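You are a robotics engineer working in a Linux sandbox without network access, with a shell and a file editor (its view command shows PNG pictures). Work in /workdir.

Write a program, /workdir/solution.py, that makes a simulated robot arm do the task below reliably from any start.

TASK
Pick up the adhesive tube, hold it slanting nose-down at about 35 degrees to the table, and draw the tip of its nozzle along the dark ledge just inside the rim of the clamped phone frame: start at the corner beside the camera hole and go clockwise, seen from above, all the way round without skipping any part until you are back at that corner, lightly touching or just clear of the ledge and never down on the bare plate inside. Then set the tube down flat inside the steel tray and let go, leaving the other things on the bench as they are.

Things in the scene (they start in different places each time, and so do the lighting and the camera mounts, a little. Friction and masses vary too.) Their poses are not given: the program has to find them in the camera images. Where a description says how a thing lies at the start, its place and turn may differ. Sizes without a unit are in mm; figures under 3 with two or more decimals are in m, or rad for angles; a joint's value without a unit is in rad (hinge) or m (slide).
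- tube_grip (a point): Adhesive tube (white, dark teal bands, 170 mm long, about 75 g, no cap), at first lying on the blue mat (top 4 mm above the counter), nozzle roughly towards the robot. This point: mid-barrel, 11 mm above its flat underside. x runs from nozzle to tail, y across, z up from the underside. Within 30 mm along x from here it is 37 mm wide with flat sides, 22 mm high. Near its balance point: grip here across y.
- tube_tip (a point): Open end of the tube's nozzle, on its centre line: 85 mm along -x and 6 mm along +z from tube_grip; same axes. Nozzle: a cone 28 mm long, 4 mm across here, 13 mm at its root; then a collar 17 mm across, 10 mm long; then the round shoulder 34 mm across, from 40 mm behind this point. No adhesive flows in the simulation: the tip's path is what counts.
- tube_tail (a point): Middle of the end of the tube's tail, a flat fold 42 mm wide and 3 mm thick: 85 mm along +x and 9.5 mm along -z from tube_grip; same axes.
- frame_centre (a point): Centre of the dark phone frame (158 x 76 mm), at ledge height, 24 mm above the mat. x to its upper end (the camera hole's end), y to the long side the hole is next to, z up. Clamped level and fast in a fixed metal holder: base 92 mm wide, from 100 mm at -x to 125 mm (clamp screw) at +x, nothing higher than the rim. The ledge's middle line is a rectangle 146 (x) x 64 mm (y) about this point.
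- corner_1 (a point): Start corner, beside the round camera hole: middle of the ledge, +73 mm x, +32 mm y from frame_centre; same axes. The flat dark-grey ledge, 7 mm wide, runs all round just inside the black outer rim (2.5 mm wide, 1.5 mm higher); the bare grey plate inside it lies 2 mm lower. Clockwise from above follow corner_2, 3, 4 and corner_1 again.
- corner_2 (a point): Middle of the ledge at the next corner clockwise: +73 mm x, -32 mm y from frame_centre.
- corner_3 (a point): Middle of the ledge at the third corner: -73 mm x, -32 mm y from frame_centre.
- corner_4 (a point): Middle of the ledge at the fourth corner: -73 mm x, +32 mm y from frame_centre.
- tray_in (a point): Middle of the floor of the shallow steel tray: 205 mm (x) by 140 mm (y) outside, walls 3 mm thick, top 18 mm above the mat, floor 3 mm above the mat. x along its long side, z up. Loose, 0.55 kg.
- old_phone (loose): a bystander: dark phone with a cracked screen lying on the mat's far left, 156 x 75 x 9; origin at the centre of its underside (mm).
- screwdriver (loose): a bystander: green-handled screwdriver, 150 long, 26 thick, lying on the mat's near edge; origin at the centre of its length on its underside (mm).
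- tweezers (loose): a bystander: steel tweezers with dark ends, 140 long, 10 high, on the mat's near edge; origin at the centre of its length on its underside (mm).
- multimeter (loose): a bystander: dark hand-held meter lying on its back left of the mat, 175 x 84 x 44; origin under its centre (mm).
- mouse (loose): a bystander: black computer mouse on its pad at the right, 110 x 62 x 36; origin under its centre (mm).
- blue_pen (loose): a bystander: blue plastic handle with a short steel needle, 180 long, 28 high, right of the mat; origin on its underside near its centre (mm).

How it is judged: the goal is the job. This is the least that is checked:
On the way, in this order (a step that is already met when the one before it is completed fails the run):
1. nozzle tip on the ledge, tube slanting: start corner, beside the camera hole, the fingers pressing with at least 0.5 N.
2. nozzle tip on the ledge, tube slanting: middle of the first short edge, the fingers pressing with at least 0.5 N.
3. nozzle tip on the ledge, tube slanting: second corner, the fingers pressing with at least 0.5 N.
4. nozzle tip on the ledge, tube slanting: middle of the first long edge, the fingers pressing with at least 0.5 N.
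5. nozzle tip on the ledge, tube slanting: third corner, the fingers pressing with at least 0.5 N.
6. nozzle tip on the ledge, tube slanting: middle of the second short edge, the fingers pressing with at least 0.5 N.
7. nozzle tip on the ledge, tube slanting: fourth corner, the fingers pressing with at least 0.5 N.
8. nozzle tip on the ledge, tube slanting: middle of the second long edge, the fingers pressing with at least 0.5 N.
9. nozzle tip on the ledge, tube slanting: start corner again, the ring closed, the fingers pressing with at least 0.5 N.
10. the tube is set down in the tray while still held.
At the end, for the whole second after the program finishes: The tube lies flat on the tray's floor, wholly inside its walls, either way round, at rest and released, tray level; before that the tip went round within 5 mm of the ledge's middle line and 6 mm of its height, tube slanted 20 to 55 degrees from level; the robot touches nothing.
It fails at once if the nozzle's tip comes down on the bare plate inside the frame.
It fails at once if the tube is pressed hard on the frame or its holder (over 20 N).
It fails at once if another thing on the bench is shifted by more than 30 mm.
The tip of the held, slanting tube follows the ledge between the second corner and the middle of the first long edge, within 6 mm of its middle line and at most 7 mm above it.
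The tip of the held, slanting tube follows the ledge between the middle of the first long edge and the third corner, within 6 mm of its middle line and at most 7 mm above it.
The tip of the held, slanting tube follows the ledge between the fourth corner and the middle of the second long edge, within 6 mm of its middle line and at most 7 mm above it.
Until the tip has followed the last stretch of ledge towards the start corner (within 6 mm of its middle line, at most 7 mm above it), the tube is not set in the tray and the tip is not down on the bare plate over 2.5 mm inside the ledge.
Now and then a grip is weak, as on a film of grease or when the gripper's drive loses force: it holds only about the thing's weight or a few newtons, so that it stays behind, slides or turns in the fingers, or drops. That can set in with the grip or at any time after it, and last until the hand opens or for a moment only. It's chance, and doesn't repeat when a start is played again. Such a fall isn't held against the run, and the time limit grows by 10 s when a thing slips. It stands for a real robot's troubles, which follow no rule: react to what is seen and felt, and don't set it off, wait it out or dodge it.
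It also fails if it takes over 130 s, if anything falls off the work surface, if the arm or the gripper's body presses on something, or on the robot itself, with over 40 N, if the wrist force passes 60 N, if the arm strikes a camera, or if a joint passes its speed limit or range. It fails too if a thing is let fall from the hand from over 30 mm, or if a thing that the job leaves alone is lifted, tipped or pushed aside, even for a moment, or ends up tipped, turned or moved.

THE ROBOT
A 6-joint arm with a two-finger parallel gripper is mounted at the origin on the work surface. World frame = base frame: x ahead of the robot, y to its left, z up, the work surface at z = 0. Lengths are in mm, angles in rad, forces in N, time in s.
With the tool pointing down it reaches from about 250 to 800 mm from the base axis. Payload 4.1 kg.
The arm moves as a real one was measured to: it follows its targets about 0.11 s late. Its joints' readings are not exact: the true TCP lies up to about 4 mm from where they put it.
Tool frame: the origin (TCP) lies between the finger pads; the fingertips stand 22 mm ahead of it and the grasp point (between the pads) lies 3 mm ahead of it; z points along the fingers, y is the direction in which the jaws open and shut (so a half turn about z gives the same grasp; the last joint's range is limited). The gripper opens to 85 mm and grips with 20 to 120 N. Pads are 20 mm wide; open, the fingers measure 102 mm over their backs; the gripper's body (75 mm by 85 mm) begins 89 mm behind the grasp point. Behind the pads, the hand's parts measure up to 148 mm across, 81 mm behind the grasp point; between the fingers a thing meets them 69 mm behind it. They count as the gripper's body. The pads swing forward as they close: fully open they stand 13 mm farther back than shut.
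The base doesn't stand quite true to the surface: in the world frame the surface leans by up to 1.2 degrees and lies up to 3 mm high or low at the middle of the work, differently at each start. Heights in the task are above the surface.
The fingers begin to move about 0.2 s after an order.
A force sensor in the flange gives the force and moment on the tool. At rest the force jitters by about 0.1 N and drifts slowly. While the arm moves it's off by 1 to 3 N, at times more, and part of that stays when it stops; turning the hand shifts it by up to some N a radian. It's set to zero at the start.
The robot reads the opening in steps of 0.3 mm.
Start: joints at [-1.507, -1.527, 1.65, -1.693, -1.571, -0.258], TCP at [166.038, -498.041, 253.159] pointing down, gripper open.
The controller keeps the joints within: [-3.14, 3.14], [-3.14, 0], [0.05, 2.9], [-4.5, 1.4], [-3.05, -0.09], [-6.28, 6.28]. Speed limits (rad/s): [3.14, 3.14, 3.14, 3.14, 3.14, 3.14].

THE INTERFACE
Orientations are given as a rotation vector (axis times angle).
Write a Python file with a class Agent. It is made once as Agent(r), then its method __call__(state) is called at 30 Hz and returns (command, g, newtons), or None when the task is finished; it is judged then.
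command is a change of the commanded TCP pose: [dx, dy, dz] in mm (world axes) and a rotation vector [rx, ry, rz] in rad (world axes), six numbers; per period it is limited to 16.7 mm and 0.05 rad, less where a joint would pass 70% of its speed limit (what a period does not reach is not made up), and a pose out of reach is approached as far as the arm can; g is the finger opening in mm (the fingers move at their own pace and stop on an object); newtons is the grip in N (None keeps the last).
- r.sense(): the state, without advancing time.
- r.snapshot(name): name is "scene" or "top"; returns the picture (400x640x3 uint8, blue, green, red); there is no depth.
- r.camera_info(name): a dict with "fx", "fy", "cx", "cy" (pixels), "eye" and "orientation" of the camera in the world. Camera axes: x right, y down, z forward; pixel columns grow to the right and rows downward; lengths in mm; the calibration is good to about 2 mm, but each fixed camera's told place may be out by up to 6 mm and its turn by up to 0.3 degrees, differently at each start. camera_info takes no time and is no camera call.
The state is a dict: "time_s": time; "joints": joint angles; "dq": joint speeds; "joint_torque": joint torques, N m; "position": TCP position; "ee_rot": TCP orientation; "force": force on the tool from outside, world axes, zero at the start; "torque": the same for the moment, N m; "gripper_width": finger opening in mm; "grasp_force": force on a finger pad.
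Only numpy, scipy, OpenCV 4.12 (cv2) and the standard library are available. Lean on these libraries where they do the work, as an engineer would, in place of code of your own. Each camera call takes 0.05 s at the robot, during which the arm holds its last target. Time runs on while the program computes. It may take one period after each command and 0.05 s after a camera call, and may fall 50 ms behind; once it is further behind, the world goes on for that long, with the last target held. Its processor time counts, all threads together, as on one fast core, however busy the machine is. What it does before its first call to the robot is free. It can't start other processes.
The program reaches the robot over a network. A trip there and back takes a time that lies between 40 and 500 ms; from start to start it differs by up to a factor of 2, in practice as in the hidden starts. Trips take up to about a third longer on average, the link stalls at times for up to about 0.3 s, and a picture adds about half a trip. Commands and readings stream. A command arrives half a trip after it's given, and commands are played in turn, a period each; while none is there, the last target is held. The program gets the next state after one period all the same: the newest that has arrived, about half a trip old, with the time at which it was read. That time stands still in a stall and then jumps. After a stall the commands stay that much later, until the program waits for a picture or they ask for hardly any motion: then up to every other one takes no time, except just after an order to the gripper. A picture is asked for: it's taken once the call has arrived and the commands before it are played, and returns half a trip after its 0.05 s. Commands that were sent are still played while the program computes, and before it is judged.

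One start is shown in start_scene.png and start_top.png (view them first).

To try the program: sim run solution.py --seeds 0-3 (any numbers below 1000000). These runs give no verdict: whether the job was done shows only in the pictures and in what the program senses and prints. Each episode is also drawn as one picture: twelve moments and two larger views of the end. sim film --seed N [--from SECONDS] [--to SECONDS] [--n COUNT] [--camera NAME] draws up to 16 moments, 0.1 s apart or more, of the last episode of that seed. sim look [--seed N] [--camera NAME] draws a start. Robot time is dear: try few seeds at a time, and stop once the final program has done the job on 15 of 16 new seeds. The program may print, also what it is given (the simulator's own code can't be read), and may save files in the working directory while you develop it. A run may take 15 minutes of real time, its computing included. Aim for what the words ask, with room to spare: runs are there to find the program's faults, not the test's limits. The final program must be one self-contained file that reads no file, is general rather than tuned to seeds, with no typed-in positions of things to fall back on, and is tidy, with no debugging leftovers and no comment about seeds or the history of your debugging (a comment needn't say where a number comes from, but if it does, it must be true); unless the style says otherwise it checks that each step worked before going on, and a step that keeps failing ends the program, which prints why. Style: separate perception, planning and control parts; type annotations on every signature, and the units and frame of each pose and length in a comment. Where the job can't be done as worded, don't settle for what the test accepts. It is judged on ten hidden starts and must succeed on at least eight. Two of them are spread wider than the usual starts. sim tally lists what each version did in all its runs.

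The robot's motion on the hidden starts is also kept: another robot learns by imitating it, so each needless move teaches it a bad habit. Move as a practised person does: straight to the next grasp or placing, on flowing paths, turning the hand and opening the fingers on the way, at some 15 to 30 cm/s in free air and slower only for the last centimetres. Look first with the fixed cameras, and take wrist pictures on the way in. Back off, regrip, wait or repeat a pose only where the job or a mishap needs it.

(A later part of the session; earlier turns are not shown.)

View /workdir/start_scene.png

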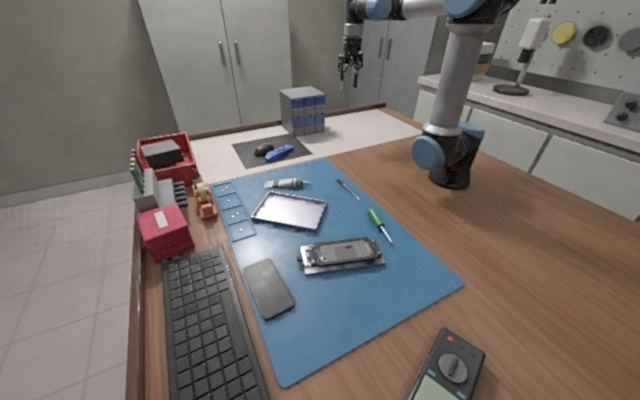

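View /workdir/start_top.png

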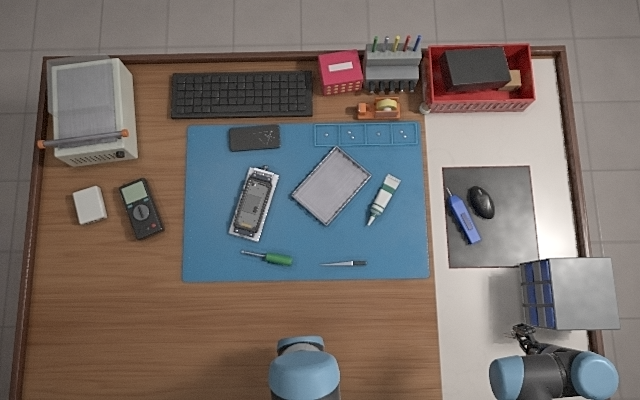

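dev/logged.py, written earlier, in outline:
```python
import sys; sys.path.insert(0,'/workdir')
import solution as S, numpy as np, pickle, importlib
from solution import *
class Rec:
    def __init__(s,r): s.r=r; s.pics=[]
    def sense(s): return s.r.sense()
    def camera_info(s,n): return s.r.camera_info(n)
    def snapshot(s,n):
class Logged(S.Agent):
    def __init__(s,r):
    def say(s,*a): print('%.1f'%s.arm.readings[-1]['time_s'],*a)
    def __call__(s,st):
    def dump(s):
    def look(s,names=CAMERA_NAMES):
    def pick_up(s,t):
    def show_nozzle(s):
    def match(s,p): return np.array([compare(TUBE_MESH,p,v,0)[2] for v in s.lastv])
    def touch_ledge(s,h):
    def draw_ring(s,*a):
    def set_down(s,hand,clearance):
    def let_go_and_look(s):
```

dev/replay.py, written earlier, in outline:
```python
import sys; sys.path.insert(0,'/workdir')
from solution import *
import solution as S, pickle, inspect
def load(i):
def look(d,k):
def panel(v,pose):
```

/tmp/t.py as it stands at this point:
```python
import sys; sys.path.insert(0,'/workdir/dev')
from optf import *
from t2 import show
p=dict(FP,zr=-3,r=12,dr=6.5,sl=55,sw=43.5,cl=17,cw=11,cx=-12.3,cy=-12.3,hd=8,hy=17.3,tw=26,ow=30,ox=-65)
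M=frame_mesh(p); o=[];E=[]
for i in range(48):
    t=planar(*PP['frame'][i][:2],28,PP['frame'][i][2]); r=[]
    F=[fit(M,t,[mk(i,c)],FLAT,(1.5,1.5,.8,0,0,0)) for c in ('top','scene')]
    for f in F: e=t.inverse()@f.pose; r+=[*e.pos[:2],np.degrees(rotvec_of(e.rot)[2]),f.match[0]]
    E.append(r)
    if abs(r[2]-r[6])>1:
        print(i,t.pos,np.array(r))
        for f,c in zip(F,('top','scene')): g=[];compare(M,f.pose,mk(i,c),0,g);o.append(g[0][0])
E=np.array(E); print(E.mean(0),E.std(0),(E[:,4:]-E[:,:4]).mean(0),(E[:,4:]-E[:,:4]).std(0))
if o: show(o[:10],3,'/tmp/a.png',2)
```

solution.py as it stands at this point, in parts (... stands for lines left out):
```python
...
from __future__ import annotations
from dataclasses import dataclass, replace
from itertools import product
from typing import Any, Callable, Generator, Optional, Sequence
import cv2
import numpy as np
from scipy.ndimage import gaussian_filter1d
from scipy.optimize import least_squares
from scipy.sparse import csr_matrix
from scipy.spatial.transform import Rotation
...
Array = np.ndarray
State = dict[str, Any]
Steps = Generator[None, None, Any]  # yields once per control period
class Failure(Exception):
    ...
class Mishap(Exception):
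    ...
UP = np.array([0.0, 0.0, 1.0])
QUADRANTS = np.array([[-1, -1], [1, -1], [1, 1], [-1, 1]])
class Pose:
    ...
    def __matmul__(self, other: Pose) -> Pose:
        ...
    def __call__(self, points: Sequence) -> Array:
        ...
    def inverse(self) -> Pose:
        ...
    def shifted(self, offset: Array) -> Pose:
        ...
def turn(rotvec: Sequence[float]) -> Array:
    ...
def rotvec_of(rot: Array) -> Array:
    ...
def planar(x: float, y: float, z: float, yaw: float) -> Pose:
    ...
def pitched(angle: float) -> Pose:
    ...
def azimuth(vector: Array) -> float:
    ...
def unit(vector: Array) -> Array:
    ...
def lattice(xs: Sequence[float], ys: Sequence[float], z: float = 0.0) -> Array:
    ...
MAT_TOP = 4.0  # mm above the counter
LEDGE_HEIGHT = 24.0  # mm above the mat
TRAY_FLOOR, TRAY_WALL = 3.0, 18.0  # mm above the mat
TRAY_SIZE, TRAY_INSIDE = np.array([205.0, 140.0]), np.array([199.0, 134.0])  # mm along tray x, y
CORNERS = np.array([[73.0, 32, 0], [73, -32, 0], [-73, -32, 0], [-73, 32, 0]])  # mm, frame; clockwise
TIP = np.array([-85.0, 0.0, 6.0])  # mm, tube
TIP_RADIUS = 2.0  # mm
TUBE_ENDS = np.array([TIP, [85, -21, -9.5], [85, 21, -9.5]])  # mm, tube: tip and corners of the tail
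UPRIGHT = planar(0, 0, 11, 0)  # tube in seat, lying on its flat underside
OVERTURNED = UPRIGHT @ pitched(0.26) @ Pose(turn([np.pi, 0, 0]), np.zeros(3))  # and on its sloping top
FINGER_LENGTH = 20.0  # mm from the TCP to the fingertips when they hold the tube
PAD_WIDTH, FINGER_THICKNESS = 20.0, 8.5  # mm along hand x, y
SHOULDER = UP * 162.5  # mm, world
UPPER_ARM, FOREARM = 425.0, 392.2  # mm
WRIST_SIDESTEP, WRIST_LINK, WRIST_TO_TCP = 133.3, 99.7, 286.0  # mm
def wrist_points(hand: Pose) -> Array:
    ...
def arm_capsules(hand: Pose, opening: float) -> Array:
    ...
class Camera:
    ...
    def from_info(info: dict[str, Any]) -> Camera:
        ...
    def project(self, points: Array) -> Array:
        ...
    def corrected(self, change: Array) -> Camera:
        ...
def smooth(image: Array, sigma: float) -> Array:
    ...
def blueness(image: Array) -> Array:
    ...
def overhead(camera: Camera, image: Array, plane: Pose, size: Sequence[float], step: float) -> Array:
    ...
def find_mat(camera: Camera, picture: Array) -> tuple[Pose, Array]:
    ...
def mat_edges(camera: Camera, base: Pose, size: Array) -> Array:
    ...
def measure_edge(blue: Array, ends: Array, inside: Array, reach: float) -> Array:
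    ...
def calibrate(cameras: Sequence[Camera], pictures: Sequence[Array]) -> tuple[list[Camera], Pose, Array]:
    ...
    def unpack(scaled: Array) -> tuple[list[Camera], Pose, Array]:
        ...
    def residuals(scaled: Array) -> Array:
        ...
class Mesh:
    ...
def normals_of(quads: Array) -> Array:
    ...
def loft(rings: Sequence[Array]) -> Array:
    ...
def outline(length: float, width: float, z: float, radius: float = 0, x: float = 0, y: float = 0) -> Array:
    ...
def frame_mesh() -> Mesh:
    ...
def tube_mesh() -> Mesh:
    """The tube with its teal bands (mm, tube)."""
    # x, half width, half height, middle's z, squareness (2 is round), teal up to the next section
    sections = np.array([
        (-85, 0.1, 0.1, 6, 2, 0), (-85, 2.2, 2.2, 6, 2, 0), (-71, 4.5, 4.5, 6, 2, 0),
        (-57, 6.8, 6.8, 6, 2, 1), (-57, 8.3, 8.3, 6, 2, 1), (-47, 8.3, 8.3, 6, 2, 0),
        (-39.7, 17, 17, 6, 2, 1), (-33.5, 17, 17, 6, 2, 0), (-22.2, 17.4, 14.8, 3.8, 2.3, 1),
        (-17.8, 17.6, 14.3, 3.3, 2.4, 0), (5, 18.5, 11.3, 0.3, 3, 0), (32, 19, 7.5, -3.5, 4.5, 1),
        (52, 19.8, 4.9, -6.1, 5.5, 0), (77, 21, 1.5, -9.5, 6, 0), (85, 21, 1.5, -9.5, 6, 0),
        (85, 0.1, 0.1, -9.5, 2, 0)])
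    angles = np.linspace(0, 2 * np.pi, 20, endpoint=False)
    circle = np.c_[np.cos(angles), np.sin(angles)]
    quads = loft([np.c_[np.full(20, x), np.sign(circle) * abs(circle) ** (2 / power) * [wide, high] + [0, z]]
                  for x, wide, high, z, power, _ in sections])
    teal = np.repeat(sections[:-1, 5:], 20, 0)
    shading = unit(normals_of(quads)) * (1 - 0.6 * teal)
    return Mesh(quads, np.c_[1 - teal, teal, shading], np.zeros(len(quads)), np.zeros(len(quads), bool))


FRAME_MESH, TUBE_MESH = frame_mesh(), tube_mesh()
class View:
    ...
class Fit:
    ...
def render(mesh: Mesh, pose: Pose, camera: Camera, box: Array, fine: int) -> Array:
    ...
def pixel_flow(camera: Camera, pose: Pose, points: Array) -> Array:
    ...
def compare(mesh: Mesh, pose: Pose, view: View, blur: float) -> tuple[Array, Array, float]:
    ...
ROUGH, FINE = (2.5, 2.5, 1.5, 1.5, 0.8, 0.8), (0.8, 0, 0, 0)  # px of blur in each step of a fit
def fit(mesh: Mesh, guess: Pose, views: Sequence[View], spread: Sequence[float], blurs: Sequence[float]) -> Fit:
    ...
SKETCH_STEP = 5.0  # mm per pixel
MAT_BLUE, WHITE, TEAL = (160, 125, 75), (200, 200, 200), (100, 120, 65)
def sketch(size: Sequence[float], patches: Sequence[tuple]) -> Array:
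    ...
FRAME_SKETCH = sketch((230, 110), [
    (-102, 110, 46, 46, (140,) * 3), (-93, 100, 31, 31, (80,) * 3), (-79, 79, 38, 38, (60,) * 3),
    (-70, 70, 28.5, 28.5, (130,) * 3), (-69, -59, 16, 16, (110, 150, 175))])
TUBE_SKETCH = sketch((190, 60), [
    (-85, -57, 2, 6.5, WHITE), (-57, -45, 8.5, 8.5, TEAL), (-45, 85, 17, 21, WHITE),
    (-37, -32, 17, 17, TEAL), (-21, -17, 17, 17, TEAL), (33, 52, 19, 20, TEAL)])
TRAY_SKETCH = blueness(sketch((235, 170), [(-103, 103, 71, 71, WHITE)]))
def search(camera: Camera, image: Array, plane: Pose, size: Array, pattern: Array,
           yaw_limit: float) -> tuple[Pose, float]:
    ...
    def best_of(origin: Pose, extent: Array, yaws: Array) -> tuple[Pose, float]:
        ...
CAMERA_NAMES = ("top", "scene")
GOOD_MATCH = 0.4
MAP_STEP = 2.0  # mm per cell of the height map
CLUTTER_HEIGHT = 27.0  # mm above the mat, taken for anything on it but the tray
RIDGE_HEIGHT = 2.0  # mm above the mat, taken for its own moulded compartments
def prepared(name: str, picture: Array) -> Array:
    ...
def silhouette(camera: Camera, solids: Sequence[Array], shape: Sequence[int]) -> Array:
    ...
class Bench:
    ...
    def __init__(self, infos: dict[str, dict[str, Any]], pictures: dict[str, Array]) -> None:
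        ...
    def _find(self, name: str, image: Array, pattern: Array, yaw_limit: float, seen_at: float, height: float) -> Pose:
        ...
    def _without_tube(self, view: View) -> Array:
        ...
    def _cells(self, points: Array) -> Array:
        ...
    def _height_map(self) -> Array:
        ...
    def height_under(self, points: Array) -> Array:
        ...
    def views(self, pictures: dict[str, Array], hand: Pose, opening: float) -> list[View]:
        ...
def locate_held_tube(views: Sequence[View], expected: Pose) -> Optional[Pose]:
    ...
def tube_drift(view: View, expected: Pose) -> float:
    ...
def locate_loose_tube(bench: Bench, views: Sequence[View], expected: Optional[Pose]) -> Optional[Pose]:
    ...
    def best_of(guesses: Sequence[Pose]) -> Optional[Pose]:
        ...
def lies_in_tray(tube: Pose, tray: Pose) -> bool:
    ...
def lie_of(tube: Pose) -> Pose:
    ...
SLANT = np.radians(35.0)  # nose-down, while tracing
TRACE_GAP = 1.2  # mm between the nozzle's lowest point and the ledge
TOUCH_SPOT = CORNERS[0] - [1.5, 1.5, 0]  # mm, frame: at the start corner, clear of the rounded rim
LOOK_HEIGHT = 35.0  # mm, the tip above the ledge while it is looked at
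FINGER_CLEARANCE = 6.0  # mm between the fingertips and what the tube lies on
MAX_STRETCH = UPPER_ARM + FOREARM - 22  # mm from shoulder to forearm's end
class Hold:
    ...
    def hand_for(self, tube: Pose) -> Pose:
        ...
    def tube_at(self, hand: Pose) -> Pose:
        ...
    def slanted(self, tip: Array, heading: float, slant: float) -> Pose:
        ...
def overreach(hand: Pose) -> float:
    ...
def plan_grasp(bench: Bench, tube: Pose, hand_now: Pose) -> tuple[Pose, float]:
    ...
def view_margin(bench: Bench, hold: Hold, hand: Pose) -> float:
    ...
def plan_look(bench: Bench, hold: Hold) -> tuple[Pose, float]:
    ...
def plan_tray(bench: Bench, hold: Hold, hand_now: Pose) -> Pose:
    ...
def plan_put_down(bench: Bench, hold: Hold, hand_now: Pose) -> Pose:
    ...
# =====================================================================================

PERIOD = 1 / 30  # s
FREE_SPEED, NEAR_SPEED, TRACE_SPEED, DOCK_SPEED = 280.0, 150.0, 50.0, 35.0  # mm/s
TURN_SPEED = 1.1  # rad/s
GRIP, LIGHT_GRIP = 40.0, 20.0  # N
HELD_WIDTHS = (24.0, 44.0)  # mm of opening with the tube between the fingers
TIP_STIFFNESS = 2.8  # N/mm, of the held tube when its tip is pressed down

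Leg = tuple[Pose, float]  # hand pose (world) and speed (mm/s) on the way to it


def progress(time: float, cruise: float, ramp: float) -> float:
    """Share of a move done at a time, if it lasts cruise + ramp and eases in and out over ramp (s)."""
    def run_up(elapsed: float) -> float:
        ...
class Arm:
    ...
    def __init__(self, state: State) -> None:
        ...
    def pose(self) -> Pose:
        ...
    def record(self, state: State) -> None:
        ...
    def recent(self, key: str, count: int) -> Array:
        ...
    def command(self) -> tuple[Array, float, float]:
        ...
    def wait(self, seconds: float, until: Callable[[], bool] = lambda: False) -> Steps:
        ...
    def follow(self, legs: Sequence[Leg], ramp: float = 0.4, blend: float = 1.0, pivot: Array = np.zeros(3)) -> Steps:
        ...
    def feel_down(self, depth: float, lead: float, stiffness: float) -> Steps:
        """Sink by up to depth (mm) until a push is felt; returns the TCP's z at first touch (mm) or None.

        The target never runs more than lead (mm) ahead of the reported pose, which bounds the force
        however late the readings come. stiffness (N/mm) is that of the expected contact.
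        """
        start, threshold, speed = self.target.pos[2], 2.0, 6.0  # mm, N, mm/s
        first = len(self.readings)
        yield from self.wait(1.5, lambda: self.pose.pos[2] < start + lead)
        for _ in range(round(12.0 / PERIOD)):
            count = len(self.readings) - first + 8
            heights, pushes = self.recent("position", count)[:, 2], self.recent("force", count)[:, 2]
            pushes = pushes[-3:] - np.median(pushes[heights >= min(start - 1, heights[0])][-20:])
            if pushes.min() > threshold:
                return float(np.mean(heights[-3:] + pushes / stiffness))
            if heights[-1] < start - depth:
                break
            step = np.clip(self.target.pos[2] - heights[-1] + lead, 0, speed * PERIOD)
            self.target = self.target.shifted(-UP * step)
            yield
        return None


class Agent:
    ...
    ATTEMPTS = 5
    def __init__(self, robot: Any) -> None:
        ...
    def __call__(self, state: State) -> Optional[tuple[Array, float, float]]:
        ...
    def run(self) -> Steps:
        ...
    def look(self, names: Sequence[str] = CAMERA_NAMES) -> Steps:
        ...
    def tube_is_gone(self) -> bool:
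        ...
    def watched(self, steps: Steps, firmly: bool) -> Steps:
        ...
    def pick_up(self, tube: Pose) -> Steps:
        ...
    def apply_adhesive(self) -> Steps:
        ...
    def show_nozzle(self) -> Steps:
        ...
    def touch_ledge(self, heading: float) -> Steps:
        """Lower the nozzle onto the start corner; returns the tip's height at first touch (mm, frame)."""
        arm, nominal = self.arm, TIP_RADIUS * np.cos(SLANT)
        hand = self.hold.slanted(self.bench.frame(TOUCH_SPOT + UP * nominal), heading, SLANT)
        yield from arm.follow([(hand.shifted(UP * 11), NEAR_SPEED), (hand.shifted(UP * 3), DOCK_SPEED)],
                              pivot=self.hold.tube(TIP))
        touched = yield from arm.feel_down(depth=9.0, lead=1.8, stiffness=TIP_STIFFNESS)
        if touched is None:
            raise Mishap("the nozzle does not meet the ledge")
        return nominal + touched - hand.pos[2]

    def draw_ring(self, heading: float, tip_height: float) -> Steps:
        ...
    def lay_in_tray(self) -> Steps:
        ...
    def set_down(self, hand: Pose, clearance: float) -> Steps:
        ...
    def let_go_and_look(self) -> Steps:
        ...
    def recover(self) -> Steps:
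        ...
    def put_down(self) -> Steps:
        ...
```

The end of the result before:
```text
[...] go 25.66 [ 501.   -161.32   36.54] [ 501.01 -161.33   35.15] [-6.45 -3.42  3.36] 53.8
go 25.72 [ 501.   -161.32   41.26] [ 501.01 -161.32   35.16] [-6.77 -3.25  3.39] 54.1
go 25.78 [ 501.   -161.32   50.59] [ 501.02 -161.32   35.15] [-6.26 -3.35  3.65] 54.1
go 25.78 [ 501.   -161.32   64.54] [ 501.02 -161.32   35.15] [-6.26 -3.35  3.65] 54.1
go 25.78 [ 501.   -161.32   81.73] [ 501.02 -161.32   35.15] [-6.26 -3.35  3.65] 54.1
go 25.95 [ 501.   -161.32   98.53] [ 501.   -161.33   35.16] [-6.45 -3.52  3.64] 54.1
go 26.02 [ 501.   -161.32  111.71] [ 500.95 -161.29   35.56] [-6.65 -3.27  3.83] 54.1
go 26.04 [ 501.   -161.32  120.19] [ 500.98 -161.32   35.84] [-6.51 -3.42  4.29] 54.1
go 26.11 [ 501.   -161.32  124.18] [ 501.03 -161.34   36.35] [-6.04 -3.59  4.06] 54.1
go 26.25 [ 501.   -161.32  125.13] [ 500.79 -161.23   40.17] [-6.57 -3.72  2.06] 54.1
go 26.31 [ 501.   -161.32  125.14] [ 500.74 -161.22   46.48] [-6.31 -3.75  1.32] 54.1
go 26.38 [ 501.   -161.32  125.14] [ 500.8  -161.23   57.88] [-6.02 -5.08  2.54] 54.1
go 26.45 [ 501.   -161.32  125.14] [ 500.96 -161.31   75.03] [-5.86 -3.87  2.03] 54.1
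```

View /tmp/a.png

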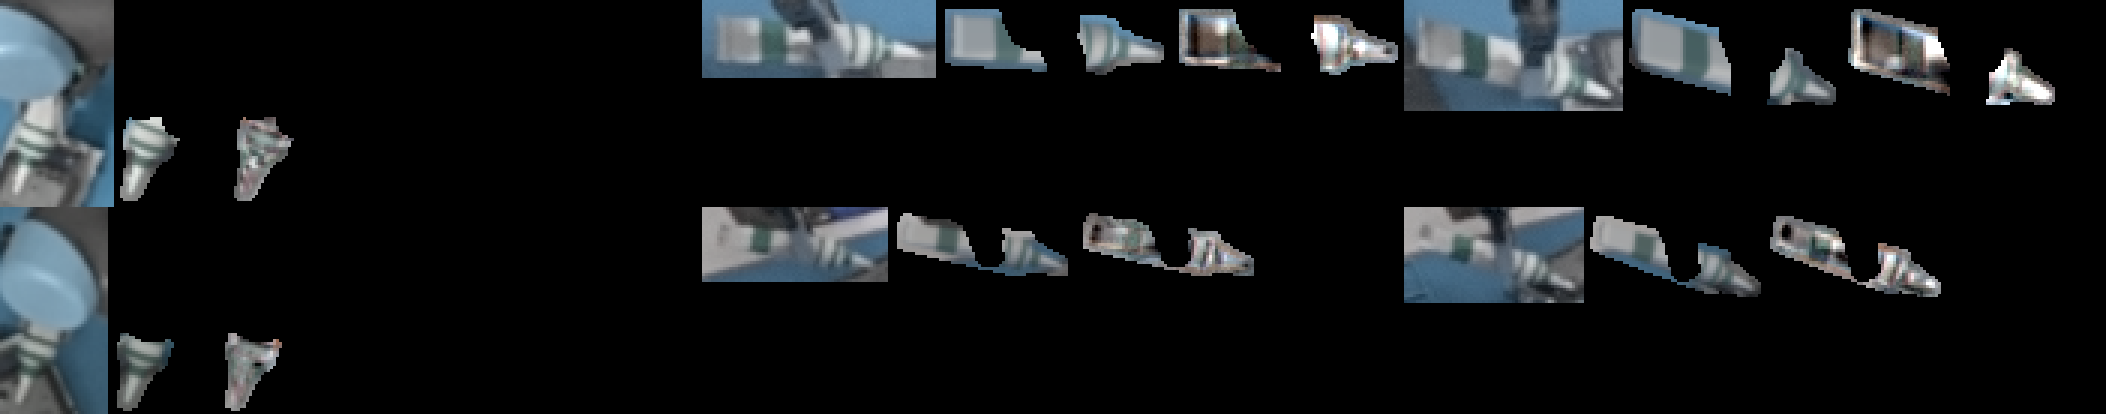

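```bash
cd /workdir; python3 - <<'E'
s=open('solution.py').read()
s=s.replace('''    teal = np.repeat(sections[:-1, 5:], 20, 0)
    shading = unit(normals_of(quads)) * (1 - 0.6 * teal)
    return Mesh(quads, np.c_[1 - teal, teal, shading], np.zeros(len(quads)), np.zeros(len(quads), bool))
''','''    teal, x = np.repeat(sections[:-1, 5:], 20, 0), quads[..., :1].mean(1)
    # The hand's shadow falls on some stretches of the tube only, so each has its own brightness.
    stretches = np.eye(4)[np.digitize(x[:, 0], (-57, -18, 32))]
    shading = np.c_[unit(normals_of(quads)), stretches[:, 1:]] * (1 - 0.5 * teal)
    return Mesh(quads, np.c_[1 - teal, teal, shading], np.zeros(len(quads)), np.zeros(len(quads), bool))
''')
a=s.index("        first = len(self.readings)\n");b=s.index("            if heights[-1] < start - depth")
s=s[:a]+'''        # The force reading shifts while the arm slows down, so its zero is taken only after that.
        yield from self.wait(1.5, lambda: self.pose.pos[2] < start + 1.0)
        first = len(self.readings) - 1
        for _ in range(round(12.0 / PERIOD)):
            count = len(self.readings) - first
            heights, forces = self.recent("position", count)[:, 2], self.recent("force", count)[:, 2]
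            pushes = forces[-3:] - np.median(forces[:max(count // 2, 5)])
            if count > 5 and pushes.min() > threshold:
                return float(np.mean(heights[-3:] + pushes / stiffness))
'''+s[b:]
s=s.replace("TIP_STIFFNESS = 2.8","TIP_STIFFNESS = 2.4").replace("(hand.shifted(UP * 11), NEAR_SPEED), (hand.shifted(UP * 3), DOCK_SPEED)","(hand.shifted(UP * 12), NEAR_SPEED), (hand.shifted(UP * 3.5), DOCK_SPEED)")
open('solution.py','w').write(s)
E
cat > dev/probing.py <<'E'
import sys; sys.path.insert(0,'/workdir/dev')
from logged import *
class Agent(Logged):
    def side(s,heading,p,d,z):
        arm=s.arm; H=lambda q: s.hold.slanted(s.bench.frame(q),heading,SLANT); p=np.array(p,float)+UP*z; d=np.array(d,float)
        yield from arm.follow([(H(p+UP*4-d),120),(H(p-d),30)],ramp=.25); yield from arm.wait(.9)
        f0=arm.recent('force',8).mean(0); dw=s.bench.frame.rot@d; n=len(arm.readings); u=-1
        while u<7 and np.linalg.norm(arm.recent('force',3)-f0,axis=1).min()<2.2:
            u+=2.2*PERIOD; arm.target=H(p+d*u); yield
        R=arm.readings[n:]; U=np.array([(r['position']-H(p).pos)@dw for r in R]); F=np.array([r['force']-f0 for r in R])
        s.say('side',d,'at %.2f'%U[-3],'F',F[-3:].mean(0)@s.bench.frame.rot)
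        yield from arm.follow([(H(p+UP*4),30)],ramp=.25)
    def draw_ring(s,heading,th):
        arm=s.arm; H=lambda q: s.hold.slanted(s.bench.frame(q),heading,SLANT); Z=[th]
        for p in ([71.5,-30.5,0],[-71.5,-30.5,0],[-71.5,30.5,0]):
            h=H(np.array(p)+UP*th)
            yield from arm.follow([(arm.target.shifted(UP*6),30),(h.shifted(UP*3.5),100)],ramp=.25)
            t=yield from arm.feel_down(7,1.5,TIP_STIFFNESS); Z.append(th+t-h.pos[2])
        s.say('corner z rel',np.array(Z)-th)
        yield from arm.follow([(arm.target.shifted(UP*6),30)],ramp=.25)
        yield from s.side(heading,[-73,0,0],[-1,0,0],min(Z[2:])+.4)
        yield from s.side(heading,[0,-32,0],[0,-1,0],min(Z[1]+Z[2],Z[0]+Z[3]+1)/2+.3)
        yield from s.side(heading,[0,32,0],[0,1,0],(Z[0]+Z[3])/2+.3)
        yield from arm.follow([(H(CORNERS[0]+UP*(th+4)),100),(H(CORNERS[0]+UP*(th+1.2)),30)],ramp=.25)
        v=yield from s.look(['scene']); s.say('drift',tube_drift(v[0],s.hold.tube_at(arm.pose)))
E
cd dev; python3 replay.py 275415 281436; cd ..; sim run dev/probing.py --seeds 2-5
```

```text
275415 settled [array([-0.04,  0.01, -0.08]), array([-0.01, -0.02, -0.06])] [-0.86 -0.54  1.69]
281436 settled [array([-0.03,  0.  , -0.08]), array([-0.04,  0.03, -0.08])] [0.25 8.52 0.03]
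seed 2: ran (51.37 s, 1.49 s of it while the program computed)
  peaks (forces smoothed over 0.04 s; joint_speed as a share of its limit): {'wrist_N': 11.99, 'joint_speed': 0.34}
  printed:
    0.0 id 263734 tube [555.72 277.47  19.51] [  1.09   0.25 -38.03] frame [598.7   90.92  29.06] tilt [ 1.09 -0.12]
    6.1 held 33.804 [ 0.15 -0.39  4.73]
    9.1 offset [2.9  1.89 0.99] rot [ 0.   -0.07 -0.11] match [0.76 0.8 ] heading -24
    11.9 touch err 0.08
    21.2 corner z rel [ 0.   -0.22  0.23 -0.46]
    26.1 side [-1.  0.  0.] at 4.10 F [ 2.49 -0.1   0.62]
    32.3 side [ 0. -1.  0.] at 5.96 F [-0.43 -0.09  0.87]
    36.7 side [0. 1. 0.] at 2.36 F [-0.49 -2.24  0.75]
    39.1 drift 0.8779526090513029
    42.3 set err 4.32
    49.8 in tray [ 2.43  2.19 11.85] [-9.08 -0.14  1.52] [0.81 0.85]
    Done: the ring is drawn and the tube lies in the tray.
seed 3: ran (51.5 s, 0.5 s of it while the program computed)
  peaks (forces smoothed over 0.04 s; joint_speed as a share of its limit): {'wrist_N': 13.48, 'joint_speed': 0.27}
  printed:
    0.0 id 253091 tube [540.33  63.92  13.74] [-0.1  -0.77 22.73] frame [ 554.21 -257.21   26.63] tilt [ 0.05 -0.77]
    5.9 held 33.804 [-1.12  0.01  4.84]
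    9.6 offset [1.88 1.06 2.57] rot [ 0.   -0.84 -0.09] match [0.79 0.7 ] heading -17
    13.2 touch err -0.66
    23.9 corner z rel [ 0.    0.79 -0.78 -0.16]
    29.0 side [-1.  0.  0.] at 3.96 F [ 2.35 -0.07  0.38]
    35.1 side [ 0. -1.  0.] at 5.74 F [-0.19 -0.08 -0.01]
    40.1 side [0. 1. 0.] at 3.20 F [-1.3  -1.87  0.72]
    42.6 drift 1.7426123345800375
    46.7 set err 4.21
    49.9 in tray [-2.89 -0.33 11.  ] [-8.25 -0.26 -2.08] [0.65 0.88]
    Done: the ring is drawn and the tube lies in the tray.
seed 4: ran (55.69 s, 1.62 s of it while the program computed)
  peaks (forces smoothed over 0.04 s; joint_speed as a share of its limit): {'wrist_N': 12.06, 'joint_speed': 0.32}
  printed:
    0.0 id 275563 tube [593.84 226.32  15.75] [ 0.07  0.82 -1.68] frame [588.47  43.83  28.59] tilt [0.08 0.82]
    6.6 held 33.804 [ 6.31 -0.8   3.56]
    Trying again: the grip has gone weak.
    7.0 recover [33.8  33.8  36.31 36.62 36.62 36.62] [41.7  41.87 11.69  4.12  4.13  4.13]
    While putting the tube down: the tube has left the fingers.
    10.6 in tray [-162.88  391.33    7.61] [23.52  0.23 -5.1 ] [0.81 0.76]
    10.6 id 275563 tube [594.22 229.6   15.37] [-5.03  1.1  -1.02] frame [588.47  43.83  28.59] tilt [0.08 0.82]
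    14.0 held 33.804 [ 5.66 -0.61  3.83]
    17.2 offset [0.09 2.   0.28] rot [ 0.    0.53 -1.06] match [0.76 0.69] heading -7
    20.7 touch err -0.32
    30.7 corner z rel [ 0.    0.7   0.41 -0.48]
    36.1 side [-1.  0.  0.] at 4.88 F [ 2.24 -0.36  1.71]
    41.0 side [ 0. -1.  0.] at 2.74 F [-0.06  2.45  0.36]
    45.3 side [0. 1. 0.] at 1.93 F [-0.7  -2.32 -0.02]
    47.7 drift 1.530768584363845
    51.0 set err 3.99
    54.0 in tray [-0.17 -1.33 10.84] [-0.74  1.16 -7.24] [0.77 0.71]
    Done: the ring is drawn and the tube lies in the tray.
seed 5: ran (49.48 s, 0.47 s of it while the program computed)
  peaks (forces smoothed over 0.04 s; joint_speed as a share of its limit): {'wrist_N': 14.67, 'joint_speed': 0.39}
  printed:
    0.0 id 267900 tube [ 547.32 -216.44   11.77] [  0.86   0.42 -19.74] frame [494.32 236.07  32.28] tilt [0.92 0.27]
    5.1 held 33.804 [ 3.58 -3.62  5.99]
    8.8 offset [-0.7  -0.37 -1.03] rot [ 0.01 -0.18 -0.87] match [0.87 0.78] heading -77
    12.7 touch err -2.32
    21.8 corner z rel [0.   0.95 0.16 0.25]
    26.4 side [-1.  0.  0.] at 3.33 F [ 2.79  0.17 -0.54]
    32.5 side [ 0. -1.  0.] at 5.93 F [ 0.31 -0.42 -0.57]
    37.9 side [0. 1. 0.] at 4.20 F [ 0.11 -2.75  1.33]
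    40.4 drift 1.1979572413823234
    45.2 set err 0.45
    47.9 in tray [ 0.19  1.01 10.72] [-171.3     0.51    1.85] [0.73 0.8 ]
    Done: the ring is drawn and the tube lies in the tray.
seed 2 drawn, picture: /workdir/pics/film_16_2.png
seed 3 drawn, picture: /workdir/pics/film_16_3.png
seed 4 drawn, picture: /workdir/pics/film_16_4.png
seed 5 drawn, picture: /workdir/pics/film_16_5.png
4 run
```

```bash
cd /workdir/dev; python3 - <<'E'
from replay import *
for i in (275415,281436,263734,253091,275563,267900):
    d=load(i); L=d['log']; b=d['bench']
    k=max(j for j,l in enumerate(L) if l[0]=='set'); seg=L[k-36:k+14:3]
    print(i,'z',np.array([l[1]['position'][2] for l in seg])-L[k][1]['position'][2]); print('   F',np.array([l[1]['force'][2] for l in seg]))
    g=[l for l in L if l[0]=='pick'][-1]; hg=Pose(g[3],g[2]); hs=Pose(L[k][3],L[k][1]['position'])
    print('   hand over mat: grasp %.2f set-3 %.2f'%((b.mat.inverse()@hg).pos[2],(b.mat.inverse()@hs).pos[2]-3), 'grasp',hg.pos[:2],'tray',hs.pos[:2])
    for n in range(len(d['looks'])):
        tag,V,hand,hold=look(d,n)
        if hold is None or tag=='recover': continue
        ex=hold.tube_at(hand); f=fit(TUBE_MESH,ex,V,(8,8 if len(V)>1 else 0,8,0,.1,0.02*(len(V)>1)),ROUGH+FINE); e=ex.inverse()@f.pose
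        print('   ',tag,e.pos,np.degrees(rotvec_of(e.rot)),f.match,'tip',f.pose(TIP)-ex(TIP))
E
python3 replay.py 263734 253091 275563 267900 275415 281436
```

View /tmp/a.png

```text
275415 z [40.1  32.46 19.07  8.09  7.65  7.65  1.42  0.92  0.89  0.91  0.67  0.35  0.   -0.05 -0.12 -0.15 -0.11]
   F [ 2.77  2.23  1.37  0.76  0.65  0.65  2.27  3.04  2.84  2.7   2.99  3.17  8.97 11.32 15.25 18.44 15.63]
   hand over mat: grasp 28.12 set-3 28.87 grasp [612.9   17.17] tray [ 501.01 -161.35]
    show [-0.08 -0.29  0.92] [-0.    0.58  0.4 ] [0.84 0.66] tip [-0.85 -0.61  1.7 ]
    ring [-1.02  0.   -2.6 ] [ 0.    1.76 -0.  ] [0.69] tip [-0.6   0.26 -0.46]
281436 z [ 2.54  2.55  2.53  2.46  2.09  1.73  1.29  1.17  1.14  1.06  0.59  0.28  0.   -0.06 -0.15 -0.26 -0.57]
   F [-3.79 -3.74 -3.74 -3.64 -3.44 -3.12 -3.47 -2.96 -2.93 -3.15 -2.77 -1.8  -1.47 -1.41 -1.67 -1.14 -1.16]
   hand over mat: grasp 28.12 set-3 28.52 grasp [504.18 -70.08] tray [590.08 133.83]
    show [-2.66  6.1   2.15] [-0.   -0.72 -1.52] [0.74 0.67] tip [ 0.1   8.85 -0.06]
    ring [ 0.96 -0.   -0.51] [ 0.  2. -0.] [0.66] tip [-0.38  0.14  2.71]
263734 z [53.53 41.48 29.49 17.42 10.09  4.83  2.09  0.81  0.57  0.54  0.5   0.34  0.   -0.07 -0.1  -0.15 -0.13]
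   F [-1.98 -0.69 -1.72 -2.23 -2.15 -2.02 -1.41 -1.97 -1.72 -1.72 -1.61 -1.58  4.72  7.85  8.69 10.55 10.25]
   hand over mat: grasp 28.12 set-3 31.07 grasp [558.27 275.12] tray [ 619.65 -134.74]
    show [ 2.06  2.69 -0.01] [-0.    0.06 -0.26] [0.77 0.8 ] tip [2.95 2.06 0.88]
    touch [0.5  0.   0.28] [-0.    0.28  0.  ] [0.81] tip [ 0.04 -0.02  0.87]
253091 z [34.2  22.36 12.29  5.44  2.69  1.23  1.    0.79  0.77  0.76  0.69  0.46  0.   -0.02 -0.03 -0.03 -0.01]
   F [ 0.27 -0.42 -0.67 -0.81 -0.92 -0.97 -1.26 -0.85 -1.21 -1.17 -0.98 -0.82  6.84  7.63  7.58  7.65  7.77]
   hand over mat: grasp 28.12 set-3 29.23 grasp [543.13  65.17] tray [568.28 239.39]
    show [2.36 1.51 1.76] [-0.   -0.83 -0.16] [0.79 0.7 ] tip [2.33 1.1  1.38]
    touch [ 0.49  0.   -1.36] [ 0.    1.98 -0.  ] [0.75] tip [-0.28  0.09  1.72]
275563 z [34.19 20.46 11.02  6.15  2.51  1.2   0.77  0.73  0.71  0.74  0.71  0.35  0.   -0.13 -0.15 -0.14 -0.23]
   F [-1.62 -2.16 -2.51 -3.24 -2.73 -2.89 -3.03 -2.94 -2.93 -2.97 -3.22 -2.82  0.94  4.33  5.2   5.    7.53]
   hand over mat: grasp 27.76 set-3 31.46 grasp [597.79 228.53] tray [ 581.56 -199.59]
    show [-0.39  1.24 -0.13] [ 0.    1.11 -1.83] [0.78 0.69] tip [-0.28  4.02  1.31]
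    touch [ 0.45 -0.    0.35] [0.   0.73 0.  ] [0.7] tip [-0.38  0.05  1.48]
267900 z [ 3.16  2.84  2.73  2.41  2.18  1.7   1.39  1.34  1.18  0.61  0.21  0.04  0.   -0.04 -0.14 -0.24 -0.26]
   F [-0.1  -0.28 -0.27  0.11  0.22  0.19  0.56  0.37 -0.16  0.2  -0.4   1.29  2.77  4.18  9.3  13.98 14.99]
   hand over mat: grasp 28.12 set-3 29.37 grasp [ 550.49 -217.82] tray [510.82 -34.78]
    show [-0.23 -1.01 -1.36] [ 0.    0.2  -1.15] [0.87 0.78] tip [ 0.7   0.03 -1.07]
    touch [ 1.05 -0.    2.03] [ 0.   -0.88 -0.  ] [0.74] tip [ 0.09 -0.37  1.15]
263734 settled [array([-0.04,  0.01, -0.09]), array([-0.04,  0.  , -0.09])] [3.   2.02 0.89]
253091 settled [array([-0.06,  0.03, -0.1 ]), array([-0.04,  0.02, -0.1 ])] [2.31 1.07 1.39]
Traceback (most recent call last):
  File "/workdir/dev/replay.py", line 24, in <module>
    d=load(i); tag,V,hand,hold=look(d,0); ex=hold.tube_at(hand); p=locate_held_tube(V,ex) or ex
                                             ^^^^^^^^^^^^
AttributeError: 'NoneType' object has no attribute 'tube_at'
```

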